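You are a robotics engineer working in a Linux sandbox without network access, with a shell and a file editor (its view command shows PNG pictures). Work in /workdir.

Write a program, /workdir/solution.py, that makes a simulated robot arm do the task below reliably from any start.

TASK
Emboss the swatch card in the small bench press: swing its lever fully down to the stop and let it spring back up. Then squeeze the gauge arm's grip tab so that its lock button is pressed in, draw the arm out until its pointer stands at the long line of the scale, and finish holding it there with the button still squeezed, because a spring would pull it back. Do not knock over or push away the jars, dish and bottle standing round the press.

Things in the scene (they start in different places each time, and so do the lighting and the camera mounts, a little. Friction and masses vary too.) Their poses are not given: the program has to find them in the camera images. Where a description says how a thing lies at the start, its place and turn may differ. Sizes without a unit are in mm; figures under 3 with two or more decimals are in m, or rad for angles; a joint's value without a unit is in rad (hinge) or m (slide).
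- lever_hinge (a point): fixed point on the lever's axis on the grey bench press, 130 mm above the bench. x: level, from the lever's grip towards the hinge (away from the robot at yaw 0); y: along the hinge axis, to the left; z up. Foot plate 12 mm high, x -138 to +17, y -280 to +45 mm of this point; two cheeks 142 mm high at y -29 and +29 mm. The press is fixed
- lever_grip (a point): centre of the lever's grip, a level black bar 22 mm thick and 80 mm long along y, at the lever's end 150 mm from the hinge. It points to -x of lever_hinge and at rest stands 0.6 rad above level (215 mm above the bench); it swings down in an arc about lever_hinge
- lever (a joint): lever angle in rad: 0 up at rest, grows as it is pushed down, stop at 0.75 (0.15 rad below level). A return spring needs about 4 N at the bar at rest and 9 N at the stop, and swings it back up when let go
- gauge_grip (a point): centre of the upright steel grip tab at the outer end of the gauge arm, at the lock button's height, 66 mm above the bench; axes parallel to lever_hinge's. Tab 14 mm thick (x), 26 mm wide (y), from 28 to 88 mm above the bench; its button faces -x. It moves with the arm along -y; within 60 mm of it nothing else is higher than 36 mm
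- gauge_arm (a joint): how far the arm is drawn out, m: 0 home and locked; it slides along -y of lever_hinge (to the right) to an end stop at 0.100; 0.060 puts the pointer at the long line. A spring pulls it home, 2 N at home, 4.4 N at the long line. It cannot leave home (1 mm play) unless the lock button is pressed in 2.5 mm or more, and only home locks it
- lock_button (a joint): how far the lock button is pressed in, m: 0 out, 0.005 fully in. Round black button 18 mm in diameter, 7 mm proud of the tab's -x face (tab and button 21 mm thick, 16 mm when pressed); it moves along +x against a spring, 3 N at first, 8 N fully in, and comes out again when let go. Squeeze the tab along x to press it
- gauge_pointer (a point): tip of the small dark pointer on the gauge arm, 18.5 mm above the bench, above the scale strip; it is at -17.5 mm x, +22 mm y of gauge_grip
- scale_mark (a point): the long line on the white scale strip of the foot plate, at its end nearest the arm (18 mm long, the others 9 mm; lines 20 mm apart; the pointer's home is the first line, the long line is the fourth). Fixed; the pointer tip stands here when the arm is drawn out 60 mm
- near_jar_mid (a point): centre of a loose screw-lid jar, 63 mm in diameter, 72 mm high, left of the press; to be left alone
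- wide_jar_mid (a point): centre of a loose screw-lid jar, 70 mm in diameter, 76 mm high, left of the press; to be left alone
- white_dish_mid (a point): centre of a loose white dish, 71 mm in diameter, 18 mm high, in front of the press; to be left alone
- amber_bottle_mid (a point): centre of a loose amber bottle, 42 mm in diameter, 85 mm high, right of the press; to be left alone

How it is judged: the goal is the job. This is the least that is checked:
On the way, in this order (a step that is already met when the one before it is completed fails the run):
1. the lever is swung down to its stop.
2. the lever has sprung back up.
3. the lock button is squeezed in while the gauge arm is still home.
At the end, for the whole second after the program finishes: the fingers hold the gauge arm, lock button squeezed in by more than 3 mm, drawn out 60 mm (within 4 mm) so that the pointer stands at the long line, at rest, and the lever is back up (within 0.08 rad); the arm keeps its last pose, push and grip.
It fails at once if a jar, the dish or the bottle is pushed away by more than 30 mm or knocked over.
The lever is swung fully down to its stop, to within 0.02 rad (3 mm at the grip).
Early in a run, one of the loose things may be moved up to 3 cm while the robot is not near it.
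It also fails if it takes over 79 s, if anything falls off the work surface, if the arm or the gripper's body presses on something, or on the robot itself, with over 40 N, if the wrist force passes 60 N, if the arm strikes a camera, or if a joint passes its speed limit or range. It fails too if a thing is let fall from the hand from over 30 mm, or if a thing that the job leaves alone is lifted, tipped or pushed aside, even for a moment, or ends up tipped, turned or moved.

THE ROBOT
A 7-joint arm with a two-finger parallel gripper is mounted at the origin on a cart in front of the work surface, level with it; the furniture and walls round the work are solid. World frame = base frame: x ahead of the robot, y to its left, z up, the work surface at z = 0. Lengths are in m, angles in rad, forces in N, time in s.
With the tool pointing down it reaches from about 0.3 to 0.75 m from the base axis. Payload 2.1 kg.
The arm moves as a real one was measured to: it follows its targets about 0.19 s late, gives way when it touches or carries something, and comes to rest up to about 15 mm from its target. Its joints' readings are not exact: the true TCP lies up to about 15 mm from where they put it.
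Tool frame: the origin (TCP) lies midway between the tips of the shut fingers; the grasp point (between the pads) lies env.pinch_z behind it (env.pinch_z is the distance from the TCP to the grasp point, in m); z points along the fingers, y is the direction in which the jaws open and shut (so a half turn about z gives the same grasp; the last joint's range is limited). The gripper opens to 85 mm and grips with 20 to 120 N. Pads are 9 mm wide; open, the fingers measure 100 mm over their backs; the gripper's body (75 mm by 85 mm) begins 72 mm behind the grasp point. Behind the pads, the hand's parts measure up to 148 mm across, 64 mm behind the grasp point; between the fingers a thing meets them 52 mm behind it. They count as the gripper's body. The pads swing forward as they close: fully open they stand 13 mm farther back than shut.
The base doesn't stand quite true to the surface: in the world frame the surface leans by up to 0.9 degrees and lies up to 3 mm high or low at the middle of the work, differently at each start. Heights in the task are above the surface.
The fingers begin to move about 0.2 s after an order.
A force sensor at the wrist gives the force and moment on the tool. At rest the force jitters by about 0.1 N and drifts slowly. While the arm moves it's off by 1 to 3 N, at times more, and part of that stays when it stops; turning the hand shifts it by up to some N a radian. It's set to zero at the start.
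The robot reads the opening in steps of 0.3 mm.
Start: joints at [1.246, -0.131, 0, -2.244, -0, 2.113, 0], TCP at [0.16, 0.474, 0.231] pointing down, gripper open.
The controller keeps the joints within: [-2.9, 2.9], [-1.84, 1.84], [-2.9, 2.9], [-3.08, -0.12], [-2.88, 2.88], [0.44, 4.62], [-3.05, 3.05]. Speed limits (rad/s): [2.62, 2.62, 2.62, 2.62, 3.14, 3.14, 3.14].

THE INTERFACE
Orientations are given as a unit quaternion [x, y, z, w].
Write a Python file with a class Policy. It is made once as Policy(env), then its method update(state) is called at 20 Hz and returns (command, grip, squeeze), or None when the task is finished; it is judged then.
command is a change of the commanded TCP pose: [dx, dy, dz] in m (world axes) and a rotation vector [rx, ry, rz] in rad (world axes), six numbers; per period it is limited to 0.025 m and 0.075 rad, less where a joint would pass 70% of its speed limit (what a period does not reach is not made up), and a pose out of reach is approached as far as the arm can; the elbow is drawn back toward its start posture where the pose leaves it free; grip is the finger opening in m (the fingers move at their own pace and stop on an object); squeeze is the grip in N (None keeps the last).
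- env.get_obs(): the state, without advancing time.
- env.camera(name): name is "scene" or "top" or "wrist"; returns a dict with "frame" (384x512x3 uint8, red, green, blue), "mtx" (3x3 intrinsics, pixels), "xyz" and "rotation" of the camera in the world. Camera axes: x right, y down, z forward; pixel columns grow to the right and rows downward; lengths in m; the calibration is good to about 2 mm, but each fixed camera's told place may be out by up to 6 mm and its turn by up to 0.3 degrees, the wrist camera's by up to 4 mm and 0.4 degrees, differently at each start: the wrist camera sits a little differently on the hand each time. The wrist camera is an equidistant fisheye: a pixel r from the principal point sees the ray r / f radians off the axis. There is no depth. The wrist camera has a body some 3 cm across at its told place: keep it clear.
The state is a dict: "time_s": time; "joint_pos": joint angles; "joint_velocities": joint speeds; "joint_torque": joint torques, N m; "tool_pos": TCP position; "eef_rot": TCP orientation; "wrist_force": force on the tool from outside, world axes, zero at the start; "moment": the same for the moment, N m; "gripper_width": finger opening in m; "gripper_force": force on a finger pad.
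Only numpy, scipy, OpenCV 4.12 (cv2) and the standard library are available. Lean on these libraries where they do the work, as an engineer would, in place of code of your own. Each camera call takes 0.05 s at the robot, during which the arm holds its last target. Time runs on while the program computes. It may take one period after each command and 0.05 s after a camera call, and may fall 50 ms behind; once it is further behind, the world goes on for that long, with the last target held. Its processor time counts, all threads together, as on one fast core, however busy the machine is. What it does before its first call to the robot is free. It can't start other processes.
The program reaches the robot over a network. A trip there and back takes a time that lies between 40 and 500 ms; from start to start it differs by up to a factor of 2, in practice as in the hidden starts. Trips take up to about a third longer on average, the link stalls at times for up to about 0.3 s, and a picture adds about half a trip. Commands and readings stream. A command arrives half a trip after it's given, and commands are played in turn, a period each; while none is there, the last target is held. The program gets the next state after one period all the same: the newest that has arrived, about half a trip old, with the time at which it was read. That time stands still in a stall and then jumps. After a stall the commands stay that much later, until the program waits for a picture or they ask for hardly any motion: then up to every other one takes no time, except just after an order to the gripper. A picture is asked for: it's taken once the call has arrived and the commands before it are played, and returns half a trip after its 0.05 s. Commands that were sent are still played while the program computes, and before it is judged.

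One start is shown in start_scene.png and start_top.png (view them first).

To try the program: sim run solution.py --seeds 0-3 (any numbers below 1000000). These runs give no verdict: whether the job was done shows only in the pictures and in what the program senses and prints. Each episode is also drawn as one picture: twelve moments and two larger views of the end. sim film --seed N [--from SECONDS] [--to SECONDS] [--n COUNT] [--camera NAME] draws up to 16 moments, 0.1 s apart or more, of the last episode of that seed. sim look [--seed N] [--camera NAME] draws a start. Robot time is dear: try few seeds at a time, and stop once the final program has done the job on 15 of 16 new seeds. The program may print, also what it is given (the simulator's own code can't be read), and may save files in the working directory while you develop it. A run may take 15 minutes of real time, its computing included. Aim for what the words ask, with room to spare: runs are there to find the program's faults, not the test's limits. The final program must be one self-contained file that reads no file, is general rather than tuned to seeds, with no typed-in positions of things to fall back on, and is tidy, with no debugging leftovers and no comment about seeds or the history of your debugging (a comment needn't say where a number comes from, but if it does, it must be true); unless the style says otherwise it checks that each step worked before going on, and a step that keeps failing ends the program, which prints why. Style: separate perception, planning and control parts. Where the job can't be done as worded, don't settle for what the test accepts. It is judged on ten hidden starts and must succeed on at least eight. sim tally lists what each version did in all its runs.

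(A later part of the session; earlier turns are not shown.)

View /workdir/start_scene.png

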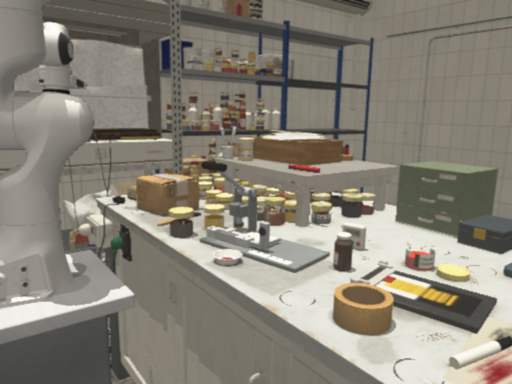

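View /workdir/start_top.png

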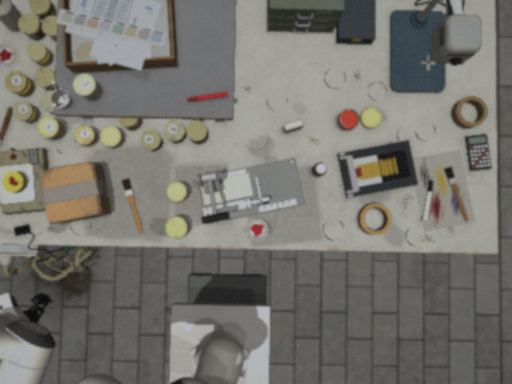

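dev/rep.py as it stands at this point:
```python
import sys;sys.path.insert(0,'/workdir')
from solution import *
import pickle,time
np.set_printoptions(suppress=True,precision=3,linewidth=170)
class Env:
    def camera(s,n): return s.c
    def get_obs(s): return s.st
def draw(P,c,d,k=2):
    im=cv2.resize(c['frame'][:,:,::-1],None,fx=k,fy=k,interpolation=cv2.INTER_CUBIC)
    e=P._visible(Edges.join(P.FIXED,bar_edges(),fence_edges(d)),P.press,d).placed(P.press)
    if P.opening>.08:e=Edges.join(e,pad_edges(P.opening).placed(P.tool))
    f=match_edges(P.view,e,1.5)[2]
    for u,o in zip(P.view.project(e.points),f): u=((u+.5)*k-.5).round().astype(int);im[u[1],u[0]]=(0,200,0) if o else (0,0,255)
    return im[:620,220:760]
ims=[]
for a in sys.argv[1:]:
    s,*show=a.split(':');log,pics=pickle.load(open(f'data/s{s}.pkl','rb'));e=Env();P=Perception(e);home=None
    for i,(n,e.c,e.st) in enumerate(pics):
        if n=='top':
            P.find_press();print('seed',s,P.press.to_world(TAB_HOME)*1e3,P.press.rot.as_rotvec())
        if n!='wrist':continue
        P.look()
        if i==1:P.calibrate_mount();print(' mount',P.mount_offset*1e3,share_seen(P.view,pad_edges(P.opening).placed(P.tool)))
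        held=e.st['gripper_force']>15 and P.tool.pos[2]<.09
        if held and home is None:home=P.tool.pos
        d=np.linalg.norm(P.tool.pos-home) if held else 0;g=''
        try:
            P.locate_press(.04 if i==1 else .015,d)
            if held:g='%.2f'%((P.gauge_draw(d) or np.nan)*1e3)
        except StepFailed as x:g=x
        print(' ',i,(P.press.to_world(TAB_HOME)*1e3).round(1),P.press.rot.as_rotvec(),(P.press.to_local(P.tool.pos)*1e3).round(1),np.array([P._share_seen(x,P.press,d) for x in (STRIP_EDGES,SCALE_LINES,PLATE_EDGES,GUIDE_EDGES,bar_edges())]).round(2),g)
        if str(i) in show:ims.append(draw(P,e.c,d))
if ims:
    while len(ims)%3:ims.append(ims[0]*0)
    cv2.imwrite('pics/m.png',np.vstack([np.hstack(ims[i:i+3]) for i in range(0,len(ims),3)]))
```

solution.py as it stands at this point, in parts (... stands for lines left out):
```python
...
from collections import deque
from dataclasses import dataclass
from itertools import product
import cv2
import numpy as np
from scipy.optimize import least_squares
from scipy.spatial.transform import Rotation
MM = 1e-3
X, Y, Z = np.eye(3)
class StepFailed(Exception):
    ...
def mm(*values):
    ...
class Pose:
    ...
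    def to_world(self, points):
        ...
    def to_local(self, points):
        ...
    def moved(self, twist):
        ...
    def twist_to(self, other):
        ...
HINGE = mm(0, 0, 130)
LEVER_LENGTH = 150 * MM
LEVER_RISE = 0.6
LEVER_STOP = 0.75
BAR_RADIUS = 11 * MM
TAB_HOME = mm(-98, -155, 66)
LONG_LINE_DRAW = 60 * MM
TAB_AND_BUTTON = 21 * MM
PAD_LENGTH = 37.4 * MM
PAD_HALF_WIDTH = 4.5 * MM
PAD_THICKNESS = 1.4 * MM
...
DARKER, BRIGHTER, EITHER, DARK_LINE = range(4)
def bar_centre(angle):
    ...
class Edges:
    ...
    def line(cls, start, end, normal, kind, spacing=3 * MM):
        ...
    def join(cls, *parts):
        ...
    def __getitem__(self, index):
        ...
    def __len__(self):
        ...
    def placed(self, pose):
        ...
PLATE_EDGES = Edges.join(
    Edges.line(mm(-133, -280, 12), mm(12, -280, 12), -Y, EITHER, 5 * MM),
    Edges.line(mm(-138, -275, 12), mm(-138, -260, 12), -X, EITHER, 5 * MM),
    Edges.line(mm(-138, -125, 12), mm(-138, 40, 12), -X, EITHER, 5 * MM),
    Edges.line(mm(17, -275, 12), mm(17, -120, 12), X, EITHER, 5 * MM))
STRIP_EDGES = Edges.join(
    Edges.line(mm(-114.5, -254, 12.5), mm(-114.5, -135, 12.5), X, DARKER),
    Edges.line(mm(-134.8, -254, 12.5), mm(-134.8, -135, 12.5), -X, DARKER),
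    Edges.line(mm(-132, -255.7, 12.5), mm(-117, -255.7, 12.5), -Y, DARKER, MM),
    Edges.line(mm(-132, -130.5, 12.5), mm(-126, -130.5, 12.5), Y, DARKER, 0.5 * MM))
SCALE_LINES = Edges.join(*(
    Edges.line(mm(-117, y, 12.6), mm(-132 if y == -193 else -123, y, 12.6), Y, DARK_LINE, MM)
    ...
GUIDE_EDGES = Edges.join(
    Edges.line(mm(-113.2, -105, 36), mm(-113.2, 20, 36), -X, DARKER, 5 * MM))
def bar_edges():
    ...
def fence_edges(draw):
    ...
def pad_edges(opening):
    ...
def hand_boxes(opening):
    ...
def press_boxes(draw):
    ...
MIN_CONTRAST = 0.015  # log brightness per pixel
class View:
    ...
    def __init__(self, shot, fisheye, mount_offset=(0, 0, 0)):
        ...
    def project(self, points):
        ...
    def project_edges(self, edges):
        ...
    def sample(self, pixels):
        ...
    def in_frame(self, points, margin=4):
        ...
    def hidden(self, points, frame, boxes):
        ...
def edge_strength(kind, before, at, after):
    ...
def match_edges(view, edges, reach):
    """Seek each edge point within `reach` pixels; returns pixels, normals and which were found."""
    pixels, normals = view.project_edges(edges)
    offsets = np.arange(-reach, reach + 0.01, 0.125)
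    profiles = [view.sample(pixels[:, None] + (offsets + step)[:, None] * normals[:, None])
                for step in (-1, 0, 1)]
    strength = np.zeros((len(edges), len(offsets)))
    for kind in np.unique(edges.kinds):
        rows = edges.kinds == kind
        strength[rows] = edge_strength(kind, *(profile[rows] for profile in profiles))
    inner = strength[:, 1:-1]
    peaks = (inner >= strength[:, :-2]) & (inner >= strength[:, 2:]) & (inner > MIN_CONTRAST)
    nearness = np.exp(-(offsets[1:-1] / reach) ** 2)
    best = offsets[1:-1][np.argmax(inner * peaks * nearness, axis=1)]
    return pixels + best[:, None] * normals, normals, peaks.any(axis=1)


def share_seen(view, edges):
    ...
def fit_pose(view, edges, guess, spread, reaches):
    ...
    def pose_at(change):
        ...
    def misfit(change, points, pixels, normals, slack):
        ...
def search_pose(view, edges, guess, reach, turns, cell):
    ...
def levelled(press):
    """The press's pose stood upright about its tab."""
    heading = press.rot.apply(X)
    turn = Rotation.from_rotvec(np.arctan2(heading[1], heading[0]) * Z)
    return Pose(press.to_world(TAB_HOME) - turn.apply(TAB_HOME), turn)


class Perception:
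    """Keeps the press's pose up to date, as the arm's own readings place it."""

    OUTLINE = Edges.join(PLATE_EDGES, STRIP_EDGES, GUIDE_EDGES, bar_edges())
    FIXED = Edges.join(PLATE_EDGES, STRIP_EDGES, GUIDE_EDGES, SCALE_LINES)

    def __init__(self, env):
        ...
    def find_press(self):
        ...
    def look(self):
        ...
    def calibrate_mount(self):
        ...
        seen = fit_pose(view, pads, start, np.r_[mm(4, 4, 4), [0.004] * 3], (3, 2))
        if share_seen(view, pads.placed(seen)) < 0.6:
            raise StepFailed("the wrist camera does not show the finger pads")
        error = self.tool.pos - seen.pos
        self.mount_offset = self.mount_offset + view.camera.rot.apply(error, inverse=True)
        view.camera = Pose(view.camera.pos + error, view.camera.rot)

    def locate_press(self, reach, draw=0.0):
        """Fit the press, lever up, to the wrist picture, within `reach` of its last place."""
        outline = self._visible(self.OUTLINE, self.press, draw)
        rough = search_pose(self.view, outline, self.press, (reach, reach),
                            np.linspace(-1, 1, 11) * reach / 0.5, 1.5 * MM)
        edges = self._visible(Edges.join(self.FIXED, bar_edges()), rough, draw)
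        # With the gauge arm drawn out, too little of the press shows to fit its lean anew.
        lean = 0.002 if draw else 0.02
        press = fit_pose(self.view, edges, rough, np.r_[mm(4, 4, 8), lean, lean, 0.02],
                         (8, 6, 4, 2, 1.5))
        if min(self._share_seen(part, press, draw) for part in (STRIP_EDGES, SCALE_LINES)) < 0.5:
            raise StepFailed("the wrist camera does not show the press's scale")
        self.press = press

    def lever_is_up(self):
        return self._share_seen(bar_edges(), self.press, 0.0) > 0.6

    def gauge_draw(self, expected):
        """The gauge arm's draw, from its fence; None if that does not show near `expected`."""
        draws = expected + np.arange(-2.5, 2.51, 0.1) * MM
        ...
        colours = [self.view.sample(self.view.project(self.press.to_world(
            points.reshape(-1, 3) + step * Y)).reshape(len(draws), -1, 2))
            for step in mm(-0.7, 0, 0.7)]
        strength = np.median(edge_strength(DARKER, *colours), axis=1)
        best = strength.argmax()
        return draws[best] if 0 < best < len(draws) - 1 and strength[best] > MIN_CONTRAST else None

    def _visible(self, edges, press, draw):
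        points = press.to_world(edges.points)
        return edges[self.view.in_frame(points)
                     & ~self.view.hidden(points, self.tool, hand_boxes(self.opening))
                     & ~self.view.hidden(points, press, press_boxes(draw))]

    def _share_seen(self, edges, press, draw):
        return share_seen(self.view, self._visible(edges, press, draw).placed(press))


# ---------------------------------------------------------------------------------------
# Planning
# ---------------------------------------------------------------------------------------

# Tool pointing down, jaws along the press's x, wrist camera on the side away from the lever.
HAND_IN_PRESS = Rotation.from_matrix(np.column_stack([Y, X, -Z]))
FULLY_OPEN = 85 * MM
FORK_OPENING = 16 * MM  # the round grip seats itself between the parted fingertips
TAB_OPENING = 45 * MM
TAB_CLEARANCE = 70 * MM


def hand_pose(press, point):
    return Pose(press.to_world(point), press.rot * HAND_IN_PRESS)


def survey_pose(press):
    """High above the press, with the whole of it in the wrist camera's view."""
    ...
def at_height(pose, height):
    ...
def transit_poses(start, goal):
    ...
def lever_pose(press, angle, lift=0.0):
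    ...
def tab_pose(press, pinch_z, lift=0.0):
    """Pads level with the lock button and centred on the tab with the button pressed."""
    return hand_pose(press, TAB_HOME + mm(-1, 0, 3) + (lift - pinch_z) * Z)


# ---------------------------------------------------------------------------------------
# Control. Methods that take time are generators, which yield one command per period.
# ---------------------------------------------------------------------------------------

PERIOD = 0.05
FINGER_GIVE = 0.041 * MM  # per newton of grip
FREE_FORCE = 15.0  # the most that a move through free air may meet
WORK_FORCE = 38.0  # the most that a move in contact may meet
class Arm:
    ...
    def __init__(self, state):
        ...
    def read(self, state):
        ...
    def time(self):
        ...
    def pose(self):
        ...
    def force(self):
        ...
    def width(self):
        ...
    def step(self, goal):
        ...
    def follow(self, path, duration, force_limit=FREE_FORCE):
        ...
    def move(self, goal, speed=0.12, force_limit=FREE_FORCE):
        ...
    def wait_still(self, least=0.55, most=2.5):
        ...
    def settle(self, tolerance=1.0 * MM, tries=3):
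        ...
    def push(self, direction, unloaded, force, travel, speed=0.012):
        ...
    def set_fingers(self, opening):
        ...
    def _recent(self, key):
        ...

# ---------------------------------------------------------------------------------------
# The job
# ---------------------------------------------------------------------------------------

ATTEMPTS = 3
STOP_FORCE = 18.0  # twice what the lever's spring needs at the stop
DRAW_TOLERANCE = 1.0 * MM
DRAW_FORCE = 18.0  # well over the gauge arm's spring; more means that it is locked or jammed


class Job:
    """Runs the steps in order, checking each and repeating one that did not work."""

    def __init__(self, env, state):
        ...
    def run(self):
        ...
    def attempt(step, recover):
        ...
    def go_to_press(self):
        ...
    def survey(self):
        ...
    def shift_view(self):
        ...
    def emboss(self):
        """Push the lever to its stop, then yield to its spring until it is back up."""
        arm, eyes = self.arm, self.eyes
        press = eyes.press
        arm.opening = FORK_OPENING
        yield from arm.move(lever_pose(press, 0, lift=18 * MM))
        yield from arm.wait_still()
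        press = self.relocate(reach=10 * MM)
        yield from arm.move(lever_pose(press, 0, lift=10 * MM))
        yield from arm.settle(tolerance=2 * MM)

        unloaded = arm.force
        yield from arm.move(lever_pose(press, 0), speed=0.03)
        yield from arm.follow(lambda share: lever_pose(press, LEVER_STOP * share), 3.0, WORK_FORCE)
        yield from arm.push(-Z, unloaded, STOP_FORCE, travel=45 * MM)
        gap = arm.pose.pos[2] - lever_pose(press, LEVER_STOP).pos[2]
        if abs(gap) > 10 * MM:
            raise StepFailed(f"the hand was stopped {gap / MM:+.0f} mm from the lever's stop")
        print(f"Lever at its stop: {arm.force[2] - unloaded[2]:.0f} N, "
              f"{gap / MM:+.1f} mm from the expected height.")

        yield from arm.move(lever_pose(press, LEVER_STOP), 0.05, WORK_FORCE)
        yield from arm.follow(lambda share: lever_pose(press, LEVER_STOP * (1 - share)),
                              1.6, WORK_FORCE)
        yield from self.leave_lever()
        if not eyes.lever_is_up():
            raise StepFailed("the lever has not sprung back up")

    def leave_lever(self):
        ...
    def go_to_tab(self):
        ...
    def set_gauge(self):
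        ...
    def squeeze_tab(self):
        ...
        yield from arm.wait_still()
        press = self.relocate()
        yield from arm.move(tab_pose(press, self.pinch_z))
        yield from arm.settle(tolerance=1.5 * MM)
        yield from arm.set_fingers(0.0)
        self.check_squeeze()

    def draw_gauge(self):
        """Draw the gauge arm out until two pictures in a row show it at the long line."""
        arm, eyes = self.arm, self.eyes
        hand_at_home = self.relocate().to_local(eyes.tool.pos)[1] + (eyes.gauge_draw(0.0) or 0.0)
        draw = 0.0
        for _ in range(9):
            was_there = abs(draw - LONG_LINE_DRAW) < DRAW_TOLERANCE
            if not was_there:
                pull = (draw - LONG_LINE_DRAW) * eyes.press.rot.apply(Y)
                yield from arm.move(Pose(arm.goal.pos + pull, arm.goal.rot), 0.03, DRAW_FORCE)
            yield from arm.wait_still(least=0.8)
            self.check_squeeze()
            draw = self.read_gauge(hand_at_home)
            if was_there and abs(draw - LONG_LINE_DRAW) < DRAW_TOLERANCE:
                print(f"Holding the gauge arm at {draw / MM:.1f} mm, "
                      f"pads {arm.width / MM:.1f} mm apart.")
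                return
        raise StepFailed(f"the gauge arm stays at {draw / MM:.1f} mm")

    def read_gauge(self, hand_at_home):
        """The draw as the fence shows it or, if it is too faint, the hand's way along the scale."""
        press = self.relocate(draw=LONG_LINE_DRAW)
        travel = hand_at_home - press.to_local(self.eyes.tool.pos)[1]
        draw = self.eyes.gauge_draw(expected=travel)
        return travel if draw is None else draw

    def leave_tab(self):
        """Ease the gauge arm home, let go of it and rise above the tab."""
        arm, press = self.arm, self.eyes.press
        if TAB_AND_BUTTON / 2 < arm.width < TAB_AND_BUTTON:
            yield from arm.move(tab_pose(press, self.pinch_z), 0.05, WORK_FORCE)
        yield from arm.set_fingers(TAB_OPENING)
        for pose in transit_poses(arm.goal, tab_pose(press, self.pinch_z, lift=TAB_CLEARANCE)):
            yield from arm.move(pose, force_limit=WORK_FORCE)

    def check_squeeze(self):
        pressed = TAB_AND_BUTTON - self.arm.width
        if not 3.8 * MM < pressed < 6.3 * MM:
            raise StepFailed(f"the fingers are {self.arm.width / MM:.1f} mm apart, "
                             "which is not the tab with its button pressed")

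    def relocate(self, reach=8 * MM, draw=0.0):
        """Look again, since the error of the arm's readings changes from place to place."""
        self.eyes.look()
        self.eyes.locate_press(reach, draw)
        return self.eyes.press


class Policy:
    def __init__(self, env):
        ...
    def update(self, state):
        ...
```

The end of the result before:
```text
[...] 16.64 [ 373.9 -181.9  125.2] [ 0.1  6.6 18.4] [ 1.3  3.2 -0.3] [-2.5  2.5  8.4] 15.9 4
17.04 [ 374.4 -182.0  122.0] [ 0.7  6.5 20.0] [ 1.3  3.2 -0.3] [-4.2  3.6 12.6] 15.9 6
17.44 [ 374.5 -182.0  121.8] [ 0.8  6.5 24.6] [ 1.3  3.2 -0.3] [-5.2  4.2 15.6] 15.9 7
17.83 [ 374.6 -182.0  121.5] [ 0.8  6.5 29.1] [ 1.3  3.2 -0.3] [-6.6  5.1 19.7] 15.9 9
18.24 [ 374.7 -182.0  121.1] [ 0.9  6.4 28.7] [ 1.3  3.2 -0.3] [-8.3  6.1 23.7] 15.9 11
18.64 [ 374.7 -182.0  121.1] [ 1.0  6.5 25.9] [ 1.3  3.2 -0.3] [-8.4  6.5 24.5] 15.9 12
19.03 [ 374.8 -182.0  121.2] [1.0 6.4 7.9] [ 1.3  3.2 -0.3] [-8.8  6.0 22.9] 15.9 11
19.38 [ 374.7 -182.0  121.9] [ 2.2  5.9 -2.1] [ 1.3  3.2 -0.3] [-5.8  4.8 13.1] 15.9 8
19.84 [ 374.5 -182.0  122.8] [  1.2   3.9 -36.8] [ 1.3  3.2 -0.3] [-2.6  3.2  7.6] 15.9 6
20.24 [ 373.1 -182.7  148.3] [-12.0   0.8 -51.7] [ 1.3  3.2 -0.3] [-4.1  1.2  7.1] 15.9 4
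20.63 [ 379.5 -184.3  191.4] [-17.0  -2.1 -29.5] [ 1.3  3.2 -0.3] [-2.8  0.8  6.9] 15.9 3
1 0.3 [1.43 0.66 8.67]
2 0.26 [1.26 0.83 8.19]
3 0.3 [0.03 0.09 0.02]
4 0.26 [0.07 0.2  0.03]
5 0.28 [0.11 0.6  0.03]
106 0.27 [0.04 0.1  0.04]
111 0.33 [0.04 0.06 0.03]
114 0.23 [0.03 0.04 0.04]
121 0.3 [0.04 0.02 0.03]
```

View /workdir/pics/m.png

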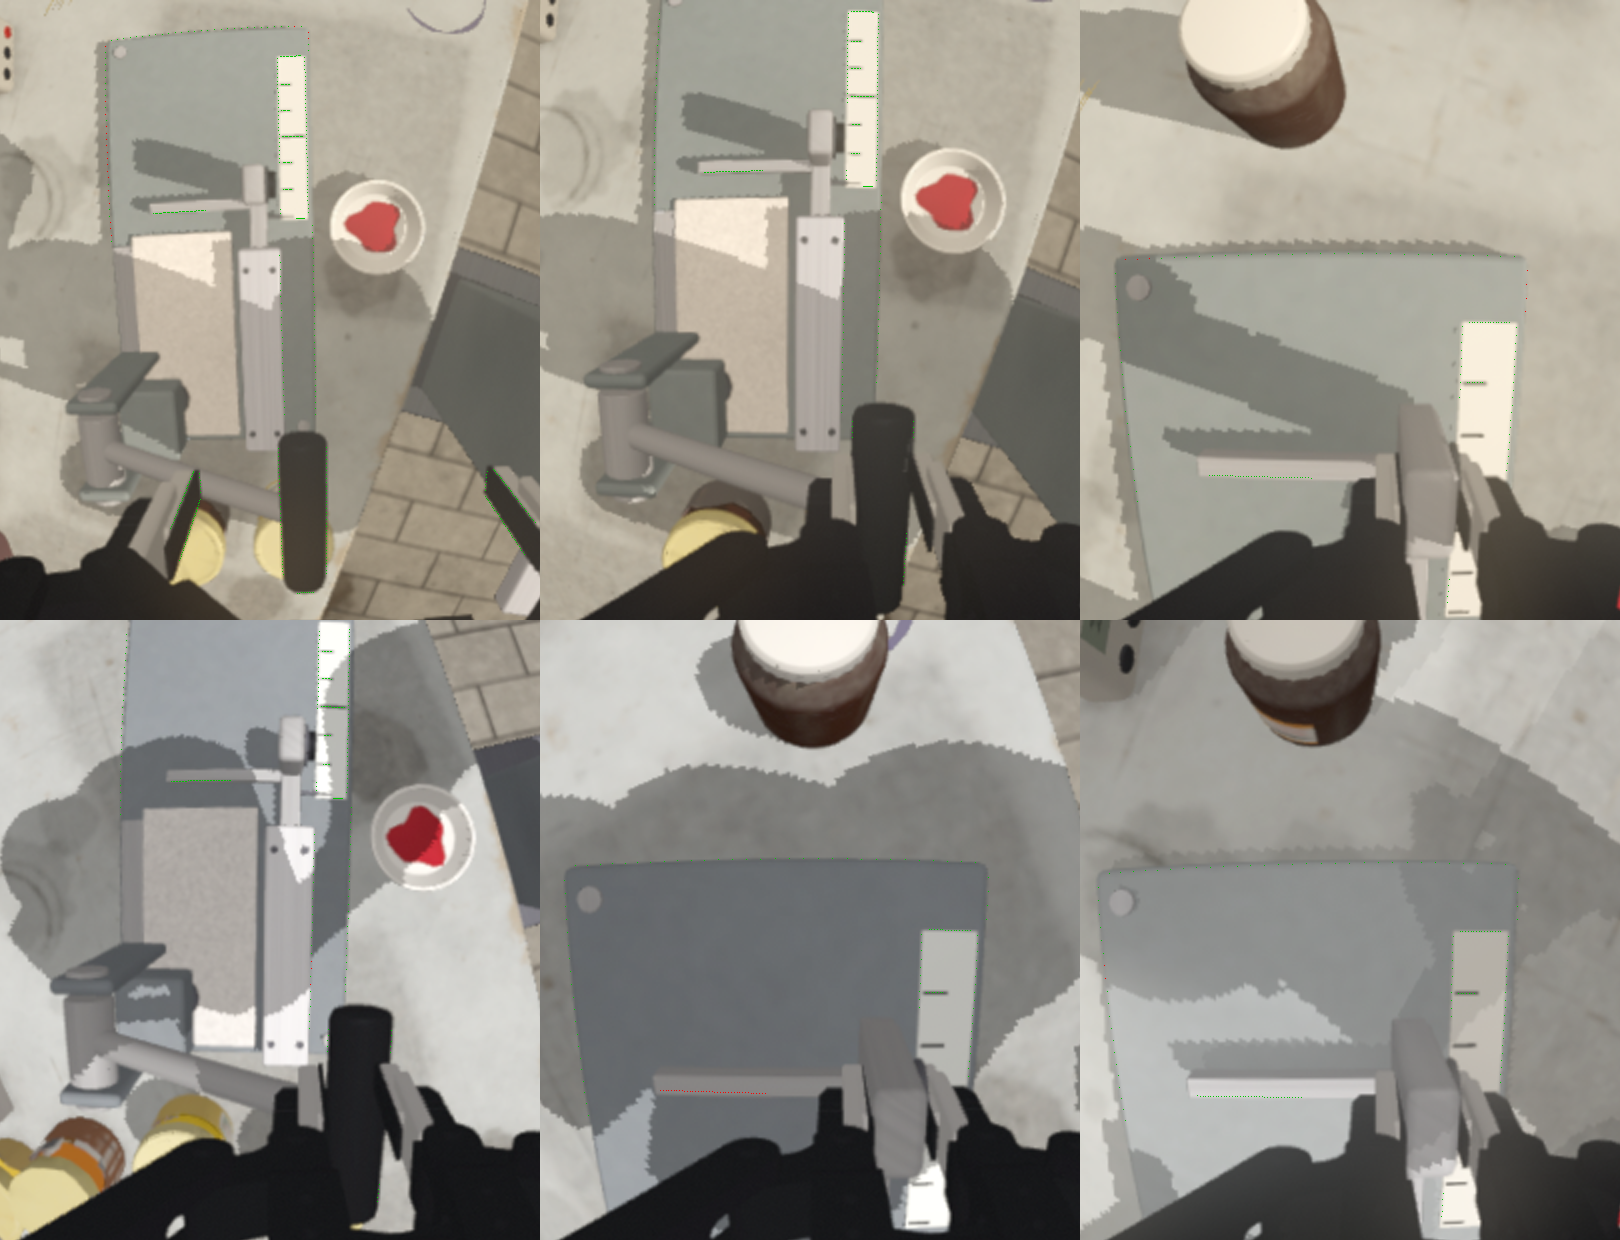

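```bash
cd /workdir; python3 - <<'E'
s=open('solution.py').read()
def rep(a,b):
    global s
    assert a in s,a
    s=s.replace(a,b)
def span(a,b,t):
    global s
    i=s.index(a);j=s.index(b,i);s=s[:i]+t+s[j:]
rep('''    nearness = np.exp(-(offsets[1:-1] / reach) ** 2)
    best = offsets[1:-1][np.argmax(inner * peaks * nearness, axis=1)]
''','''    # Contrast counts only up to a point, or a shadow's edge would win over a nearer true one.
    merit = np.minimum(inner, 2.5 * MIN_CONTRAST) * np.exp(-(offsets[1:-1] / reach) ** 2)
    best = offsets[1:-1][np.argmax(merit * peaks, axis=1)]
''')
span("    def locate_press","    def lever_is_up",'''    def locate_press(self, reach):
        """Fit the press, lever up and gauge arm home, within `reach` of its last place."""
        outline = self._visible(self.OUTLINE, self.press)
        rough = search_pose(self.view, outline, self.press, (reach, reach),
                            np.linspace(-1, 1, 11) * reach / 0.5, 1.5 * MM)
        self._accept(fit_pose(self.view, self._visible(self.WHOLE, rough), rough,
                              np.r_[mm(4, 4, 8), 0.02, 0.02, 0.02], (8, 6, 4, 2, 1.5)))

    def track_scale(self, draw):
        """Follow the scale alone while the hand holds the gauge arm and hides most else."""
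        self._accept(fit_pose(self.view, self._visible(self.SCALE, self.press, draw), self.press,
                              np.r_[mm(3, 3, 1), [0.001] * 3], (8, 4, 2, 1.5)), draw)

''')
rep('''    FIXED = Edges.join(PLATE_EDGES, STRIP_EDGES, GUIDE_EDGES, SCALE_LINES)
''','''    WHOLE = Edges.join(OUTLINE, SCALE_LINES)
    SCALE = Edges.join(STRIP_EDGES, SCALE_LINES)
''')
rep("self._share_seen(bar_edges(), self.press, 0.0)","self._share_seen(bar_edges(), self.press)")
rep('''    def _visible(self, edges, press, draw):''','''    def _accept(self, press, draw=0.0):
        if min(self._share_seen(part, press, draw) for part in (STRIP_EDGES, SCALE_LINES)) < 0.45:
            raise StepFailed("the wrist camera does not show the press's scale")
        self.press = press

    def _visible(self, edges, press, draw=0.0):''')
rep("def _share_seen(self, edges, press, draw):","def _share_seen(self, edges, press, draw=0.0):")
rep("def relocate(self, reach=8 * MM, draw=0.0)","def relocate(self, reach=8 * MM)");rep("locate_press(reach, draw)","locate_press(reach)")
span("    def draw_gauge(self)","    def leave_tab",'''    def draw_gauge(self):
        """Draw the gauge arm out until two pictures in a row show it at the long line."""
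        arm, eyes = self.arm, self.eyes
        hand_at_home = self.hand_along_scale(0.0) + (eyes.gauge_draw(0.0) or 0.0)
        pull = LONG_LINE_DRAW
        for _ in range(9):
            goal = Pose(arm.goal.pos - pull * eyes.press.rot.apply(Y), arm.goal.rot)
            yield from arm.move(goal, 0.03, DRAW_FORCE)
            yield from arm.wait_still(least=0.8)
            self.check_squeeze()
            travel = hand_at_home - self.hand_along_scale(LONG_LINE_DRAW)
            # The hand's travel stands in for the fence where that is too faint to see.
            draw = eyes.gauge_draw(expected=travel) or travel
            if pull == 0 and abs(draw - LONG_LINE_DRAW) < DRAW_TOLERANCE:
                print(f"Holding the gauge arm at {draw / MM:.1f} mm, "
                      f"pads {arm.width / MM:.1f} mm apart.")
                return
            pull = next_pull(draw)
        raise StepFailed(f"the gauge arm stays at {draw / MM:.1f} mm")

    def hand_along_scale(self, draw):
        """Look at the scale; returns the hand's y in the press frame."""
        self.eyes.look()
        self.eyes.track_scale(draw)
        return self.eyes.press.to_local(self.eyes.tool.pos)[1]

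''')
rep("DRAW_TOLERANCE = 1.0 * MM\n","")
rep("TAB_CLEARANCE = 70 * MM\n","TAB_CLEARANCE = 70 * MM\nDRAW_TOLERANCE = 1.5 * MM\n")
rep('''(lift - pinch_z) * Z)
''','''(lift - pinch_z) * Z)


def next_pull(draw):
    """How much farther to pull. The robot's joints stick when they reverse, so after an
    overshoot it goes well back and comes up to the line again."""
    short = LONG_LINE_DRAW - draw
    if short <= -DRAW_TOLERANCE:
        return short - 18 * MM
    return short if short > DRAW_TOLERANCE / 2 else 0.0
''')
rep('''        press = eyes.press
        arm.opening = FORK_OPENING
        yield from arm.move(lever_pose(press, 0, lift=18 * MM))
        yield from arm.wait_still()
        press = self.relocate(reach=10 * MM)
        yield from arm.move(lever_pose(press, 0, lift=10 * MM))
''','''        yield from arm.move(lever_pose(eyes.press, 0, lift=25 * MM))
        yield from arm.wait_still()
        press = self.relocate(reach=10 * MM)
        arm.opening = FORK_OPENING
        yield from arm.move(lever_pose(press, 0, lift=14 * MM))
''')
rep("abs(gap) > 10 * MM","abs(gap) > 12 * MM")
open('solution.py','w').write(s)
s=open('dev/rep.py').read()
rep("P.FIXED","P.WHOLE")
rep("P.locate_press(.04 if i==1 else .015,d)","P.track_scale(d) if held else P.locate_press({1:.045,2:.01,3:.015,4:.02}.get(i,.008))\n            if not held:home=None")
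open('dev/rep.py','w').write(s)
E
python3 dev/rep.py 2 3 4 5 106 111 114 121
```

```text
seed 2 [ 477.227 -130.994   66.843] [-0.    -0.    -0.171]
 mount [-0.353 -2.951 -1.573] 1.0
  1 [ 482.9 -146.7   70.4] [-0.017 -0.017 -0.146] [-134.6  -50.   298. ] [0.99 1.   0.83 0.3  0.99] 
  2 [ 482.8 -144.1   69.8] [-0.033 -0.033 -0.158] [-116.   -33.2  250.7] [1.   1.   1.   0.88 1.  ] 
  3 [ 481.3 -147.2   68.7] [-0.047 -0.03  -0.162] [-120.8  -71.1  309.6] [0.97 1.   0.9  0.88 1.  ] 
  4 [ 479.3 -141.3   69.3] [-0.017  0.007 -0.145] [-101.3 -162.2  125.7] [0.96 1.   0.95 0.65 0.  ] 
  5 [ 479.5 -138.1   68.5] [-0.01   0.006 -0.14 ] [-100.3 -157.1   50.9] [1.   1.   0.99 0.75 0.  ] 
  6 [ 479.9 -141.5   69.5] [-0.011  0.01  -0.143] [ -97.2 -152.1  117.2] [1.   1.   1.   0.65 0.  ] 
  7 [ 479.7 -138.6   68.6] [-0.008  0.007 -0.141] [-104.3 -155.6   54.7] [1.  1.  1.  0.6 0. ] 
  8 [ 480.  -141.3   69.8] [-0.009  0.01  -0.143] [-102.3 -153.1  115.2] [0.97 1.   0.98 0.62 0.  ] 
  9 [ 479.6 -138.5   68.5] [-0.009  0.006 -0.14 ] [-104.1 -154.9   54.8] [1.   1.   0.99 0.6  0.  ] 
  10 [ 479.8 -141.3   69.5] [-0.007  0.007 -0.144] [ -96.1 -153.6  114.8] [1.   1.   0.99 0.6  0.  ] 
seed 3 [ 459.532 -157.704   64.69 ] [-0.    -0.    -0.239]
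 mount [ 0.102 -0.295  0.984] 1.0
  1 [ 471.9 -168.    67.6] [-0.031 -0.043 -0.246] [-134.8  -63.5  301.6] [0.94 1.   0.98 1.   0.99] 
  2 [ 472.4 -164.9   69. ] [-0.021 -0.045 -0.242] [-117.6  -24.4  241.5] [1. 1. 1. 1. 1.] 
  3 [ 471.4 -168.1   68.3] [-0.034 -0.041 -0.245] [-125.6  -61.5  302.1] [1.   1.   0.94 1.   0.98] 
  4 [ 467.6 -161.6   67.1] [-0.02  -0.018 -0.236] [ -99.  -157.6  122.3] [0.98 1.   1.   0.86 0.  ] 
  5 [ 467.2 -158.8   66.4] [-0.01  -0.018 -0.232] [ -99.9 -157.4   50.4] [0.99 1.   1.   1.   0.  ] 
  6 [ 467.4 -159.    67. ] [-0.01  -0.018 -0.233] [-100.  -155.    49.7] [1. 1. 1. 1. 0.] 0.00
  7 [ 465.6 -159.8   66.8] [-0.01  -0.018 -0.233] [-100.  -201.9   49.2] [1. 1. 1. 0. 0.] 47.40
  8 [ 465.2 -160.1   66.9] [-0.01  -0.018 -0.233] [-100.1 -214.3   48.9] [0.94 1.   0.96 0.   0.  ] 60.10
  9 [ 465.2 -160.2   67.1] [-0.01  -0.018 -0.233] [-100.1 -214.2   48.7] [0.94 1.   0.89 0.   0.  ] 60.30
seed 4 [ 494.58  -119.759   65.649] [0.   0.   0.35]
 mount [ 0.135  1.839 -3.897] 1.0
  1 [ 512.9 -135.8   76.1] [-0.035 -0.011  0.376] [-138.5  -49.8  293.6] [0.93 1.   0.87 1.   1.  ] 
  2 [ 513.2 -132.8   78. ] [-0.031 -0.009  0.381] [-121.4  -29.1  240.3] [1.   1.   0.98 1.   1.  ] 
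  3 [ 511.5 -136.5   76.9] [-0.044 -0.009  0.376] [-129.5  -61.6  300.6] [0.99 1.   0.88 1.   0.99] 
  4 [ 508.9 -130.2   75. ] [-0.039  0.016  0.385] [-101.8 -157.2  122.5] [0.99 1.   1.   1.   0.  ] 
  5 [ 508.5 -127.4   74.2] [-0.033  0.014  0.388] [ -99.4 -155.4   51. ] [1. 1. 1. 0. 0.] 
  6 [ 508.6 -127.4   74.2] [-0.033  0.014  0.388] [-100.2 -154.    49.9] [1. 1. 1. 0. 0.] 0.70
  7 [ 507.1 -128.9   73.9] [-0.033  0.014  0.388] [-100.3 -200.8   49.2] [1. 1. 1. 0. 0.] 47.43
  8 [ 506.7 -129.2   73.8] [-0.033  0.014  0.388] [-100.3 -213.2   49.1] [1.   1.   0.98 0.   0.  ] 60.00
  9 [ 506.6 -129.3   73.6] [-0.033  0.014  0.388] [-100.3 -214.1   49.2] [1.   1.   0.98 0.   0.  ] 60.89
  10 [ 506.6 -129.3   73.5] [-0.033  0.014  0.388] [-100.2 -214.2   49.4] [1.   1.   0.96 0.   0.  ] 60.88
seed 5 [ 460.767 -156.36    65.973] [-0.    -0.    -0.153]
 mount [-0.714  2.915 -1.177] 1.0
  1 [ 472.3 -172.4   69. ] [-0.024 -0.022 -0.143] [-137.8  -55.8  300.5] [1. 1. 1. 1. 1.] 
  2 [ 472.8 -169.1   70.8] [-0.018 -0.023 -0.139] [-118.4  -25.6  239.4] [1. 1. 1. 1. 1.] 
  3 [ 471.2 -172.4   70.2] [-0.032 -0.018 -0.14 ] [-122.8  -63.7  300.8] [1. 1. 1. 1. 1.] 
  4 [ 468.9 -166.1   68.3] [-0.014  0.005 -0.133] [ -98.9 -158.2  122.6] [1. 1. 1. 1. 0.] 
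  5 [ 468.8 -163.1   67.6] [-0.008  0.003 -0.13 ] [ -99.6 -157.    50.6] [1. 1. 1. 0. 0.] 
  6 [ 468.9 -163.2   68.1] [-0.008  0.003 -0.129] [ -99.9 -155.5   49.8] [1. 1. 1. 0. 0.] 0.30
  7 [ 467.4 -164.    67.8] [-0.008  0.003 -0.129] [ -99.8 -201.9   49.3] [1. 1. 1. 0. 0.] 47.10
  8 [ 466.9 -164.2   67.6] [-0.008  0.003 -0.129] [ -99.8 -214.5   49.3] [1. 1. 1. 0. 0.] 59.88
  9 [ 466.9 -164.2   67.6] [-0.008  0.003 -0.129] [ -99.8 -214.6   49.2] [1. 1. 1. 0. 0.] 60.19
seed 106 [540.129 -64.449  66.152] [0.    0.    0.402]
 mount [-0.165  0.197  0.13 ] 0.987012987012987
  1 [555.9 -75.4  73.9] [-0.025 -0.04   0.407] [-132.6  -56.3  296.6] [1.   1.   0.95 1.   1.  ] 
  2 [555.6 -70.7  75.1] [-0.033 -0.044  0.412] [-119.7  -30.1  240.2] [0.99 1.   0.8  1.   1.  ] 
  3 [555.7 -74.7  74.1] [-0.037 -0.043  0.407] [-131.4  -57.4  301.1] [0.95 1.   0.88 1.   1.  ] 
  4 [550.6 -68.5  72.4] [-0.037 -0.028  0.42 ] [-100.9 -160.2  122.2] [1.   1.   0.71 1.   0.  ] 
  5 [550.7 -65.9  71.3] [-0.031 -0.008  0.422] [-100.  -155.6   51.3] [1.   1.   0.79 1.   0.  ] 
  6 [550.8 -66.   71.3] [-0.031 -0.008  0.423] [-100.9 -154.5   50.4] [1.   1.   0.71 1.   0.  ] 0.30
  7 [549.6 -67.7  71.2] [-0.031 -0.008  0.423] [-101.  -203.5   49.1] [1.   1.   0.64 0.   0.  ] 49.96
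  8 [549.3 -68.   70.9] [-0.031 -0.008  0.423] [-101.  -213.4   49.2] [1.   1.   0.91 0.   0.  ] 59.77
  9 [549.2 -68.   70.5] [-0.031 -0.008  0.423] [-100.9 -213.5   49.5] [1.   1.   0.91 0.   0.  ] 59.67
  10 [549.2 -68.1  70.3] [-0.031 -0.009  0.423] [-100.9 -213.5   49.7] [1.   1.   0.81 0.   0.  ] 59.65
seed 111 [ 492.494 -168.542   65.991] [0.    0.    0.294]
 mount [-0.498 -0.926 -0.994] 1.0
  1 [ 504.9 -180.1   69.5] [-0.017 -0.007  0.319] [-135.5  -53.8  298.2] [1.   1.   0.91 1.   0.85] 
  2 [ 505.8 -176.    71.8] [-0.036 -0.015  0.323] [-121.2  -25.5  245.2] [1. 1. 1. 1. 1.] 
  3 [ 503.9 -177.    76.1] [-0.058 -0.014  0.319] [-130.4  -57.6  293. ] [1.   1.   0.91 1.   1.  ] 
  4 [ 500.4 -168.9   71.8] [-0.071  0.011  0.335] [-100.9 -159.5  122.8] [1.   1.   0.91 1.   0.  ] 
  5 [ 501.  -165.8   72.8] [-0.07   0.017  0.33 ] [-101.3 -157.5   54.7] [1.   1.   0.92 0.   0.  ] 
  6 [ 501.1 -165.6   72.6] [-0.07   0.017  0.33 ] [-100.3 -155.6   52. ] [1.   1.   0.91 0.   0.  ] -0.30
  7 [ 499.5 -167.3   72.2] [-0.07   0.017  0.33 ] [-100.5 -202.5   50. ] [1.   1.   0.35 0.   0.  ] 47.47
  8 [ 499.  -167.8   71.8] [-0.07   0.017  0.33 ] [-100.5 -215.9   49.7] [1.   1.   0.42 0.   0.  ] 61.12
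  9 [ 498.9 -167.8   71.5] [-0.07   0.017  0.33 ] [-100.5 -215.9   50. ] [1.   1.   0.62 0.   0.  ] 60.93
  10 [ 498.8 -167.8   71.4] [-0.07   0.017  0.33 ] [-100.4 -217.    50. ] [1.  1.  0.7 0.  0. ] 62.08
  11 [ 498.8 -167.8   71.2] [-0.07   0.017  0.33 ] [-100.4 -217.1   50.2] [1.  1.  0.8 0.  0. ] 62.05
  12 [ 498.8 -167.8   71.1] [-0.07   0.017  0.33 ] [-100.4 -216.9   50.3] [1.   1.   0.84 0.   0.  ] 61.99
  13 [ 498.7 -167.8   70.9] [-0.07   0.017  0.33 ] [-100.3 -216.7   50.5] [1.   1.   0.84 0.   0.  ] 61.59
  14 [ 498.7 -167.7   70.8] [-0.07   0.017  0.33 ] [-100.3 -216.6   50.5] [1.   1.   0.87 0.   0.  ] 61.51
  15 [ 498.7 -167.7   70.6] [-0.07   0.017  0.33 ] [-100.3 -216.1   50.7] [1.   1.   0.89 0.   0.  ] 60.86
  16 [ 501.3 -168.    72.8] [-0.077  0.021  0.333] [-106.3 -153.4  112.2] [1.   1.   0.94 1.   0.  ] 
  17 [ 502.6 -166.7   73.3] [-0.051  0.035  0.326] [-106.4 -148.    52.5] [1.   1.   0.86 0.   0.  ] 
  18 [ 502.6 -166.5   73.3] [-0.05   0.035  0.326] [-101.8 -154.7   49.6] [1.   1.   0.88 0.   0.  ] -0.10
  19 [ 501.  -167.9   73. ] [-0.05   0.035  0.326] [-101.8 -204.1   48.5] [1.   1.   0.48 0.   0.  ] 49.75
  20 [ 500.6 -168.2   72.7] [-0.05   0.035  0.326] [-101.8 -213.8   48.5] [1.   1.   0.52 0.   0.  ] 59.44
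  21 [ 500.5 -168.3   72.4] [-0.05   0.035  0.326] [-101.7 -213.9   48.9] [1.   1.   0.52 0.   0.  ] 59.34
  22 [ 500.4 -168.2   72.1] [-0.05   0.035  0.327] [-101.7 -214.    49.1] [1.   1.   0.59 0.   0.  ] 59.30
seed 114 [541.765 -59.189  66.605] [0.    0.    0.522]
 mount [ 0.274 -0.648 -3.021] 1.0
  1 [563.3 -67.6  71.4] [-0.047 -0.026  0.537] [-140.5  -58.4  300.9] [0.95 1.   1.   1.   1.  ] 
  2 [563.6 -62.9  73.9] [-0.046 -0.024  0.544] [-122.   -28.6  238.4] [1.   1.   0.96 1.   1.  ] 
  3 [563.  -67.1  70.8] [-0.061 -0.031  0.536] [-129.4  -61.3  303.3] [1.   1.   0.98 1.   1.  ] 
  4 [559.2 -60.2  69.8] [-0.055 -0.001  0.545] [-102.9 -156.9  121.2] [1. 1. 1. 1. 0.] 
  5 [558.3 -57.8  69. ] [-0.048 -0.002  0.55 ] [ -99.5 -152.7   51.6] [1. 1. 1. 1. 0.] 
  6 [558.4 -57.9  69.1] [-0.048 -0.002  0.55 ] [-100.4 -156.1   50.2] [1. 1. 1. 1. 0.] 0.90
  7 [557.3 -59.7  69.1] [-0.048 -0.002  0.55 ] [-100.5 -206.9   49. ] [1. 1. 1. 0. 0.] 52.29
  8 [557.1 -59.9  69.1] [-0.048 -0.002  0.55 ] [-100.6 -215.3   48.8] [1.   1.   0.87 0.   0.  ] 61.02
  9 [557.1 -59.9  69.1] [-0.048 -0.002  0.55 ] [-100.6 -215.3   48.8] [1.   1.   0.87 0.   0.  ] 60.93
  10 [557.1 -59.9  69.1] [-0.048 -0.002  0.55 ] [-100.6 -215.3   48.8] [1.   1.   0.91 0.   0.  ] 61.05
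seed 121 [ 452.476 -145.073   66.889] [-0.    -0.    -0.337]
 mount [-2.132  1.763  1.936] 1.0
  1 [ 468.3 -154.4   70.1] [-0.031 -0.021 -0.326] [-141.3  -67.7  300.2] [1.   1.   1.   0.88 0.94] 
  2 [ 469.1 -151.    71.6] [-0.036 -0.023 -0.324] [-117.8  -27.   240.1] [1.   1.   1.   0.88 1.  ] 
  3 [ 468.2 -154.4   70.2] [-0.039 -0.02  -0.326] [-126.8  -59.4  301.6] [0.96 1.   1.   1.   0.94] 
  4 [ 464.4 -148.2   69.4] [-0.018  0.003 -0.318] [ -99.  -157.5  121.2] [1.   1.   1.   0.92 0.  ] 
  5 [ 464.5 -145.7   69.2] [-0.012  0.01  -0.316] [ -98.5 -158.2   51. ] [1.   1.   0.99 0.   0.  ] 
  6 [ 464.6 -145.8   69.6] [-0.012  0.01  -0.316] [-101.  -155.7   50.5] [1. 1. 1. 0. 0.] 0.00
  7 [ 462.7 -146.4   69.5] [-0.012  0.01  -0.316] [-101.1 -203.4   49.8] [1. 1. 1. 0. 0.] 48.15
  8 [ 462.2 -146.6   69.5] [-0.012  0.01  -0.316] [-101.  -214.8   49.6] [1. 1. 1. 0. 0.] 59.82
  9 [ 462.2 -146.6   69.6] [-0.012  0.01  -0.316] [-101.1 -214.8   49.5] [1. 1. 1. 0. 0.] 59.73
  10 [ 462.2 -146.6   69.6] [-0.012  0.01  -0.316] [-101.1 -214.8   49.5] [1. 1. 1. 0. 0.] 59.85
```

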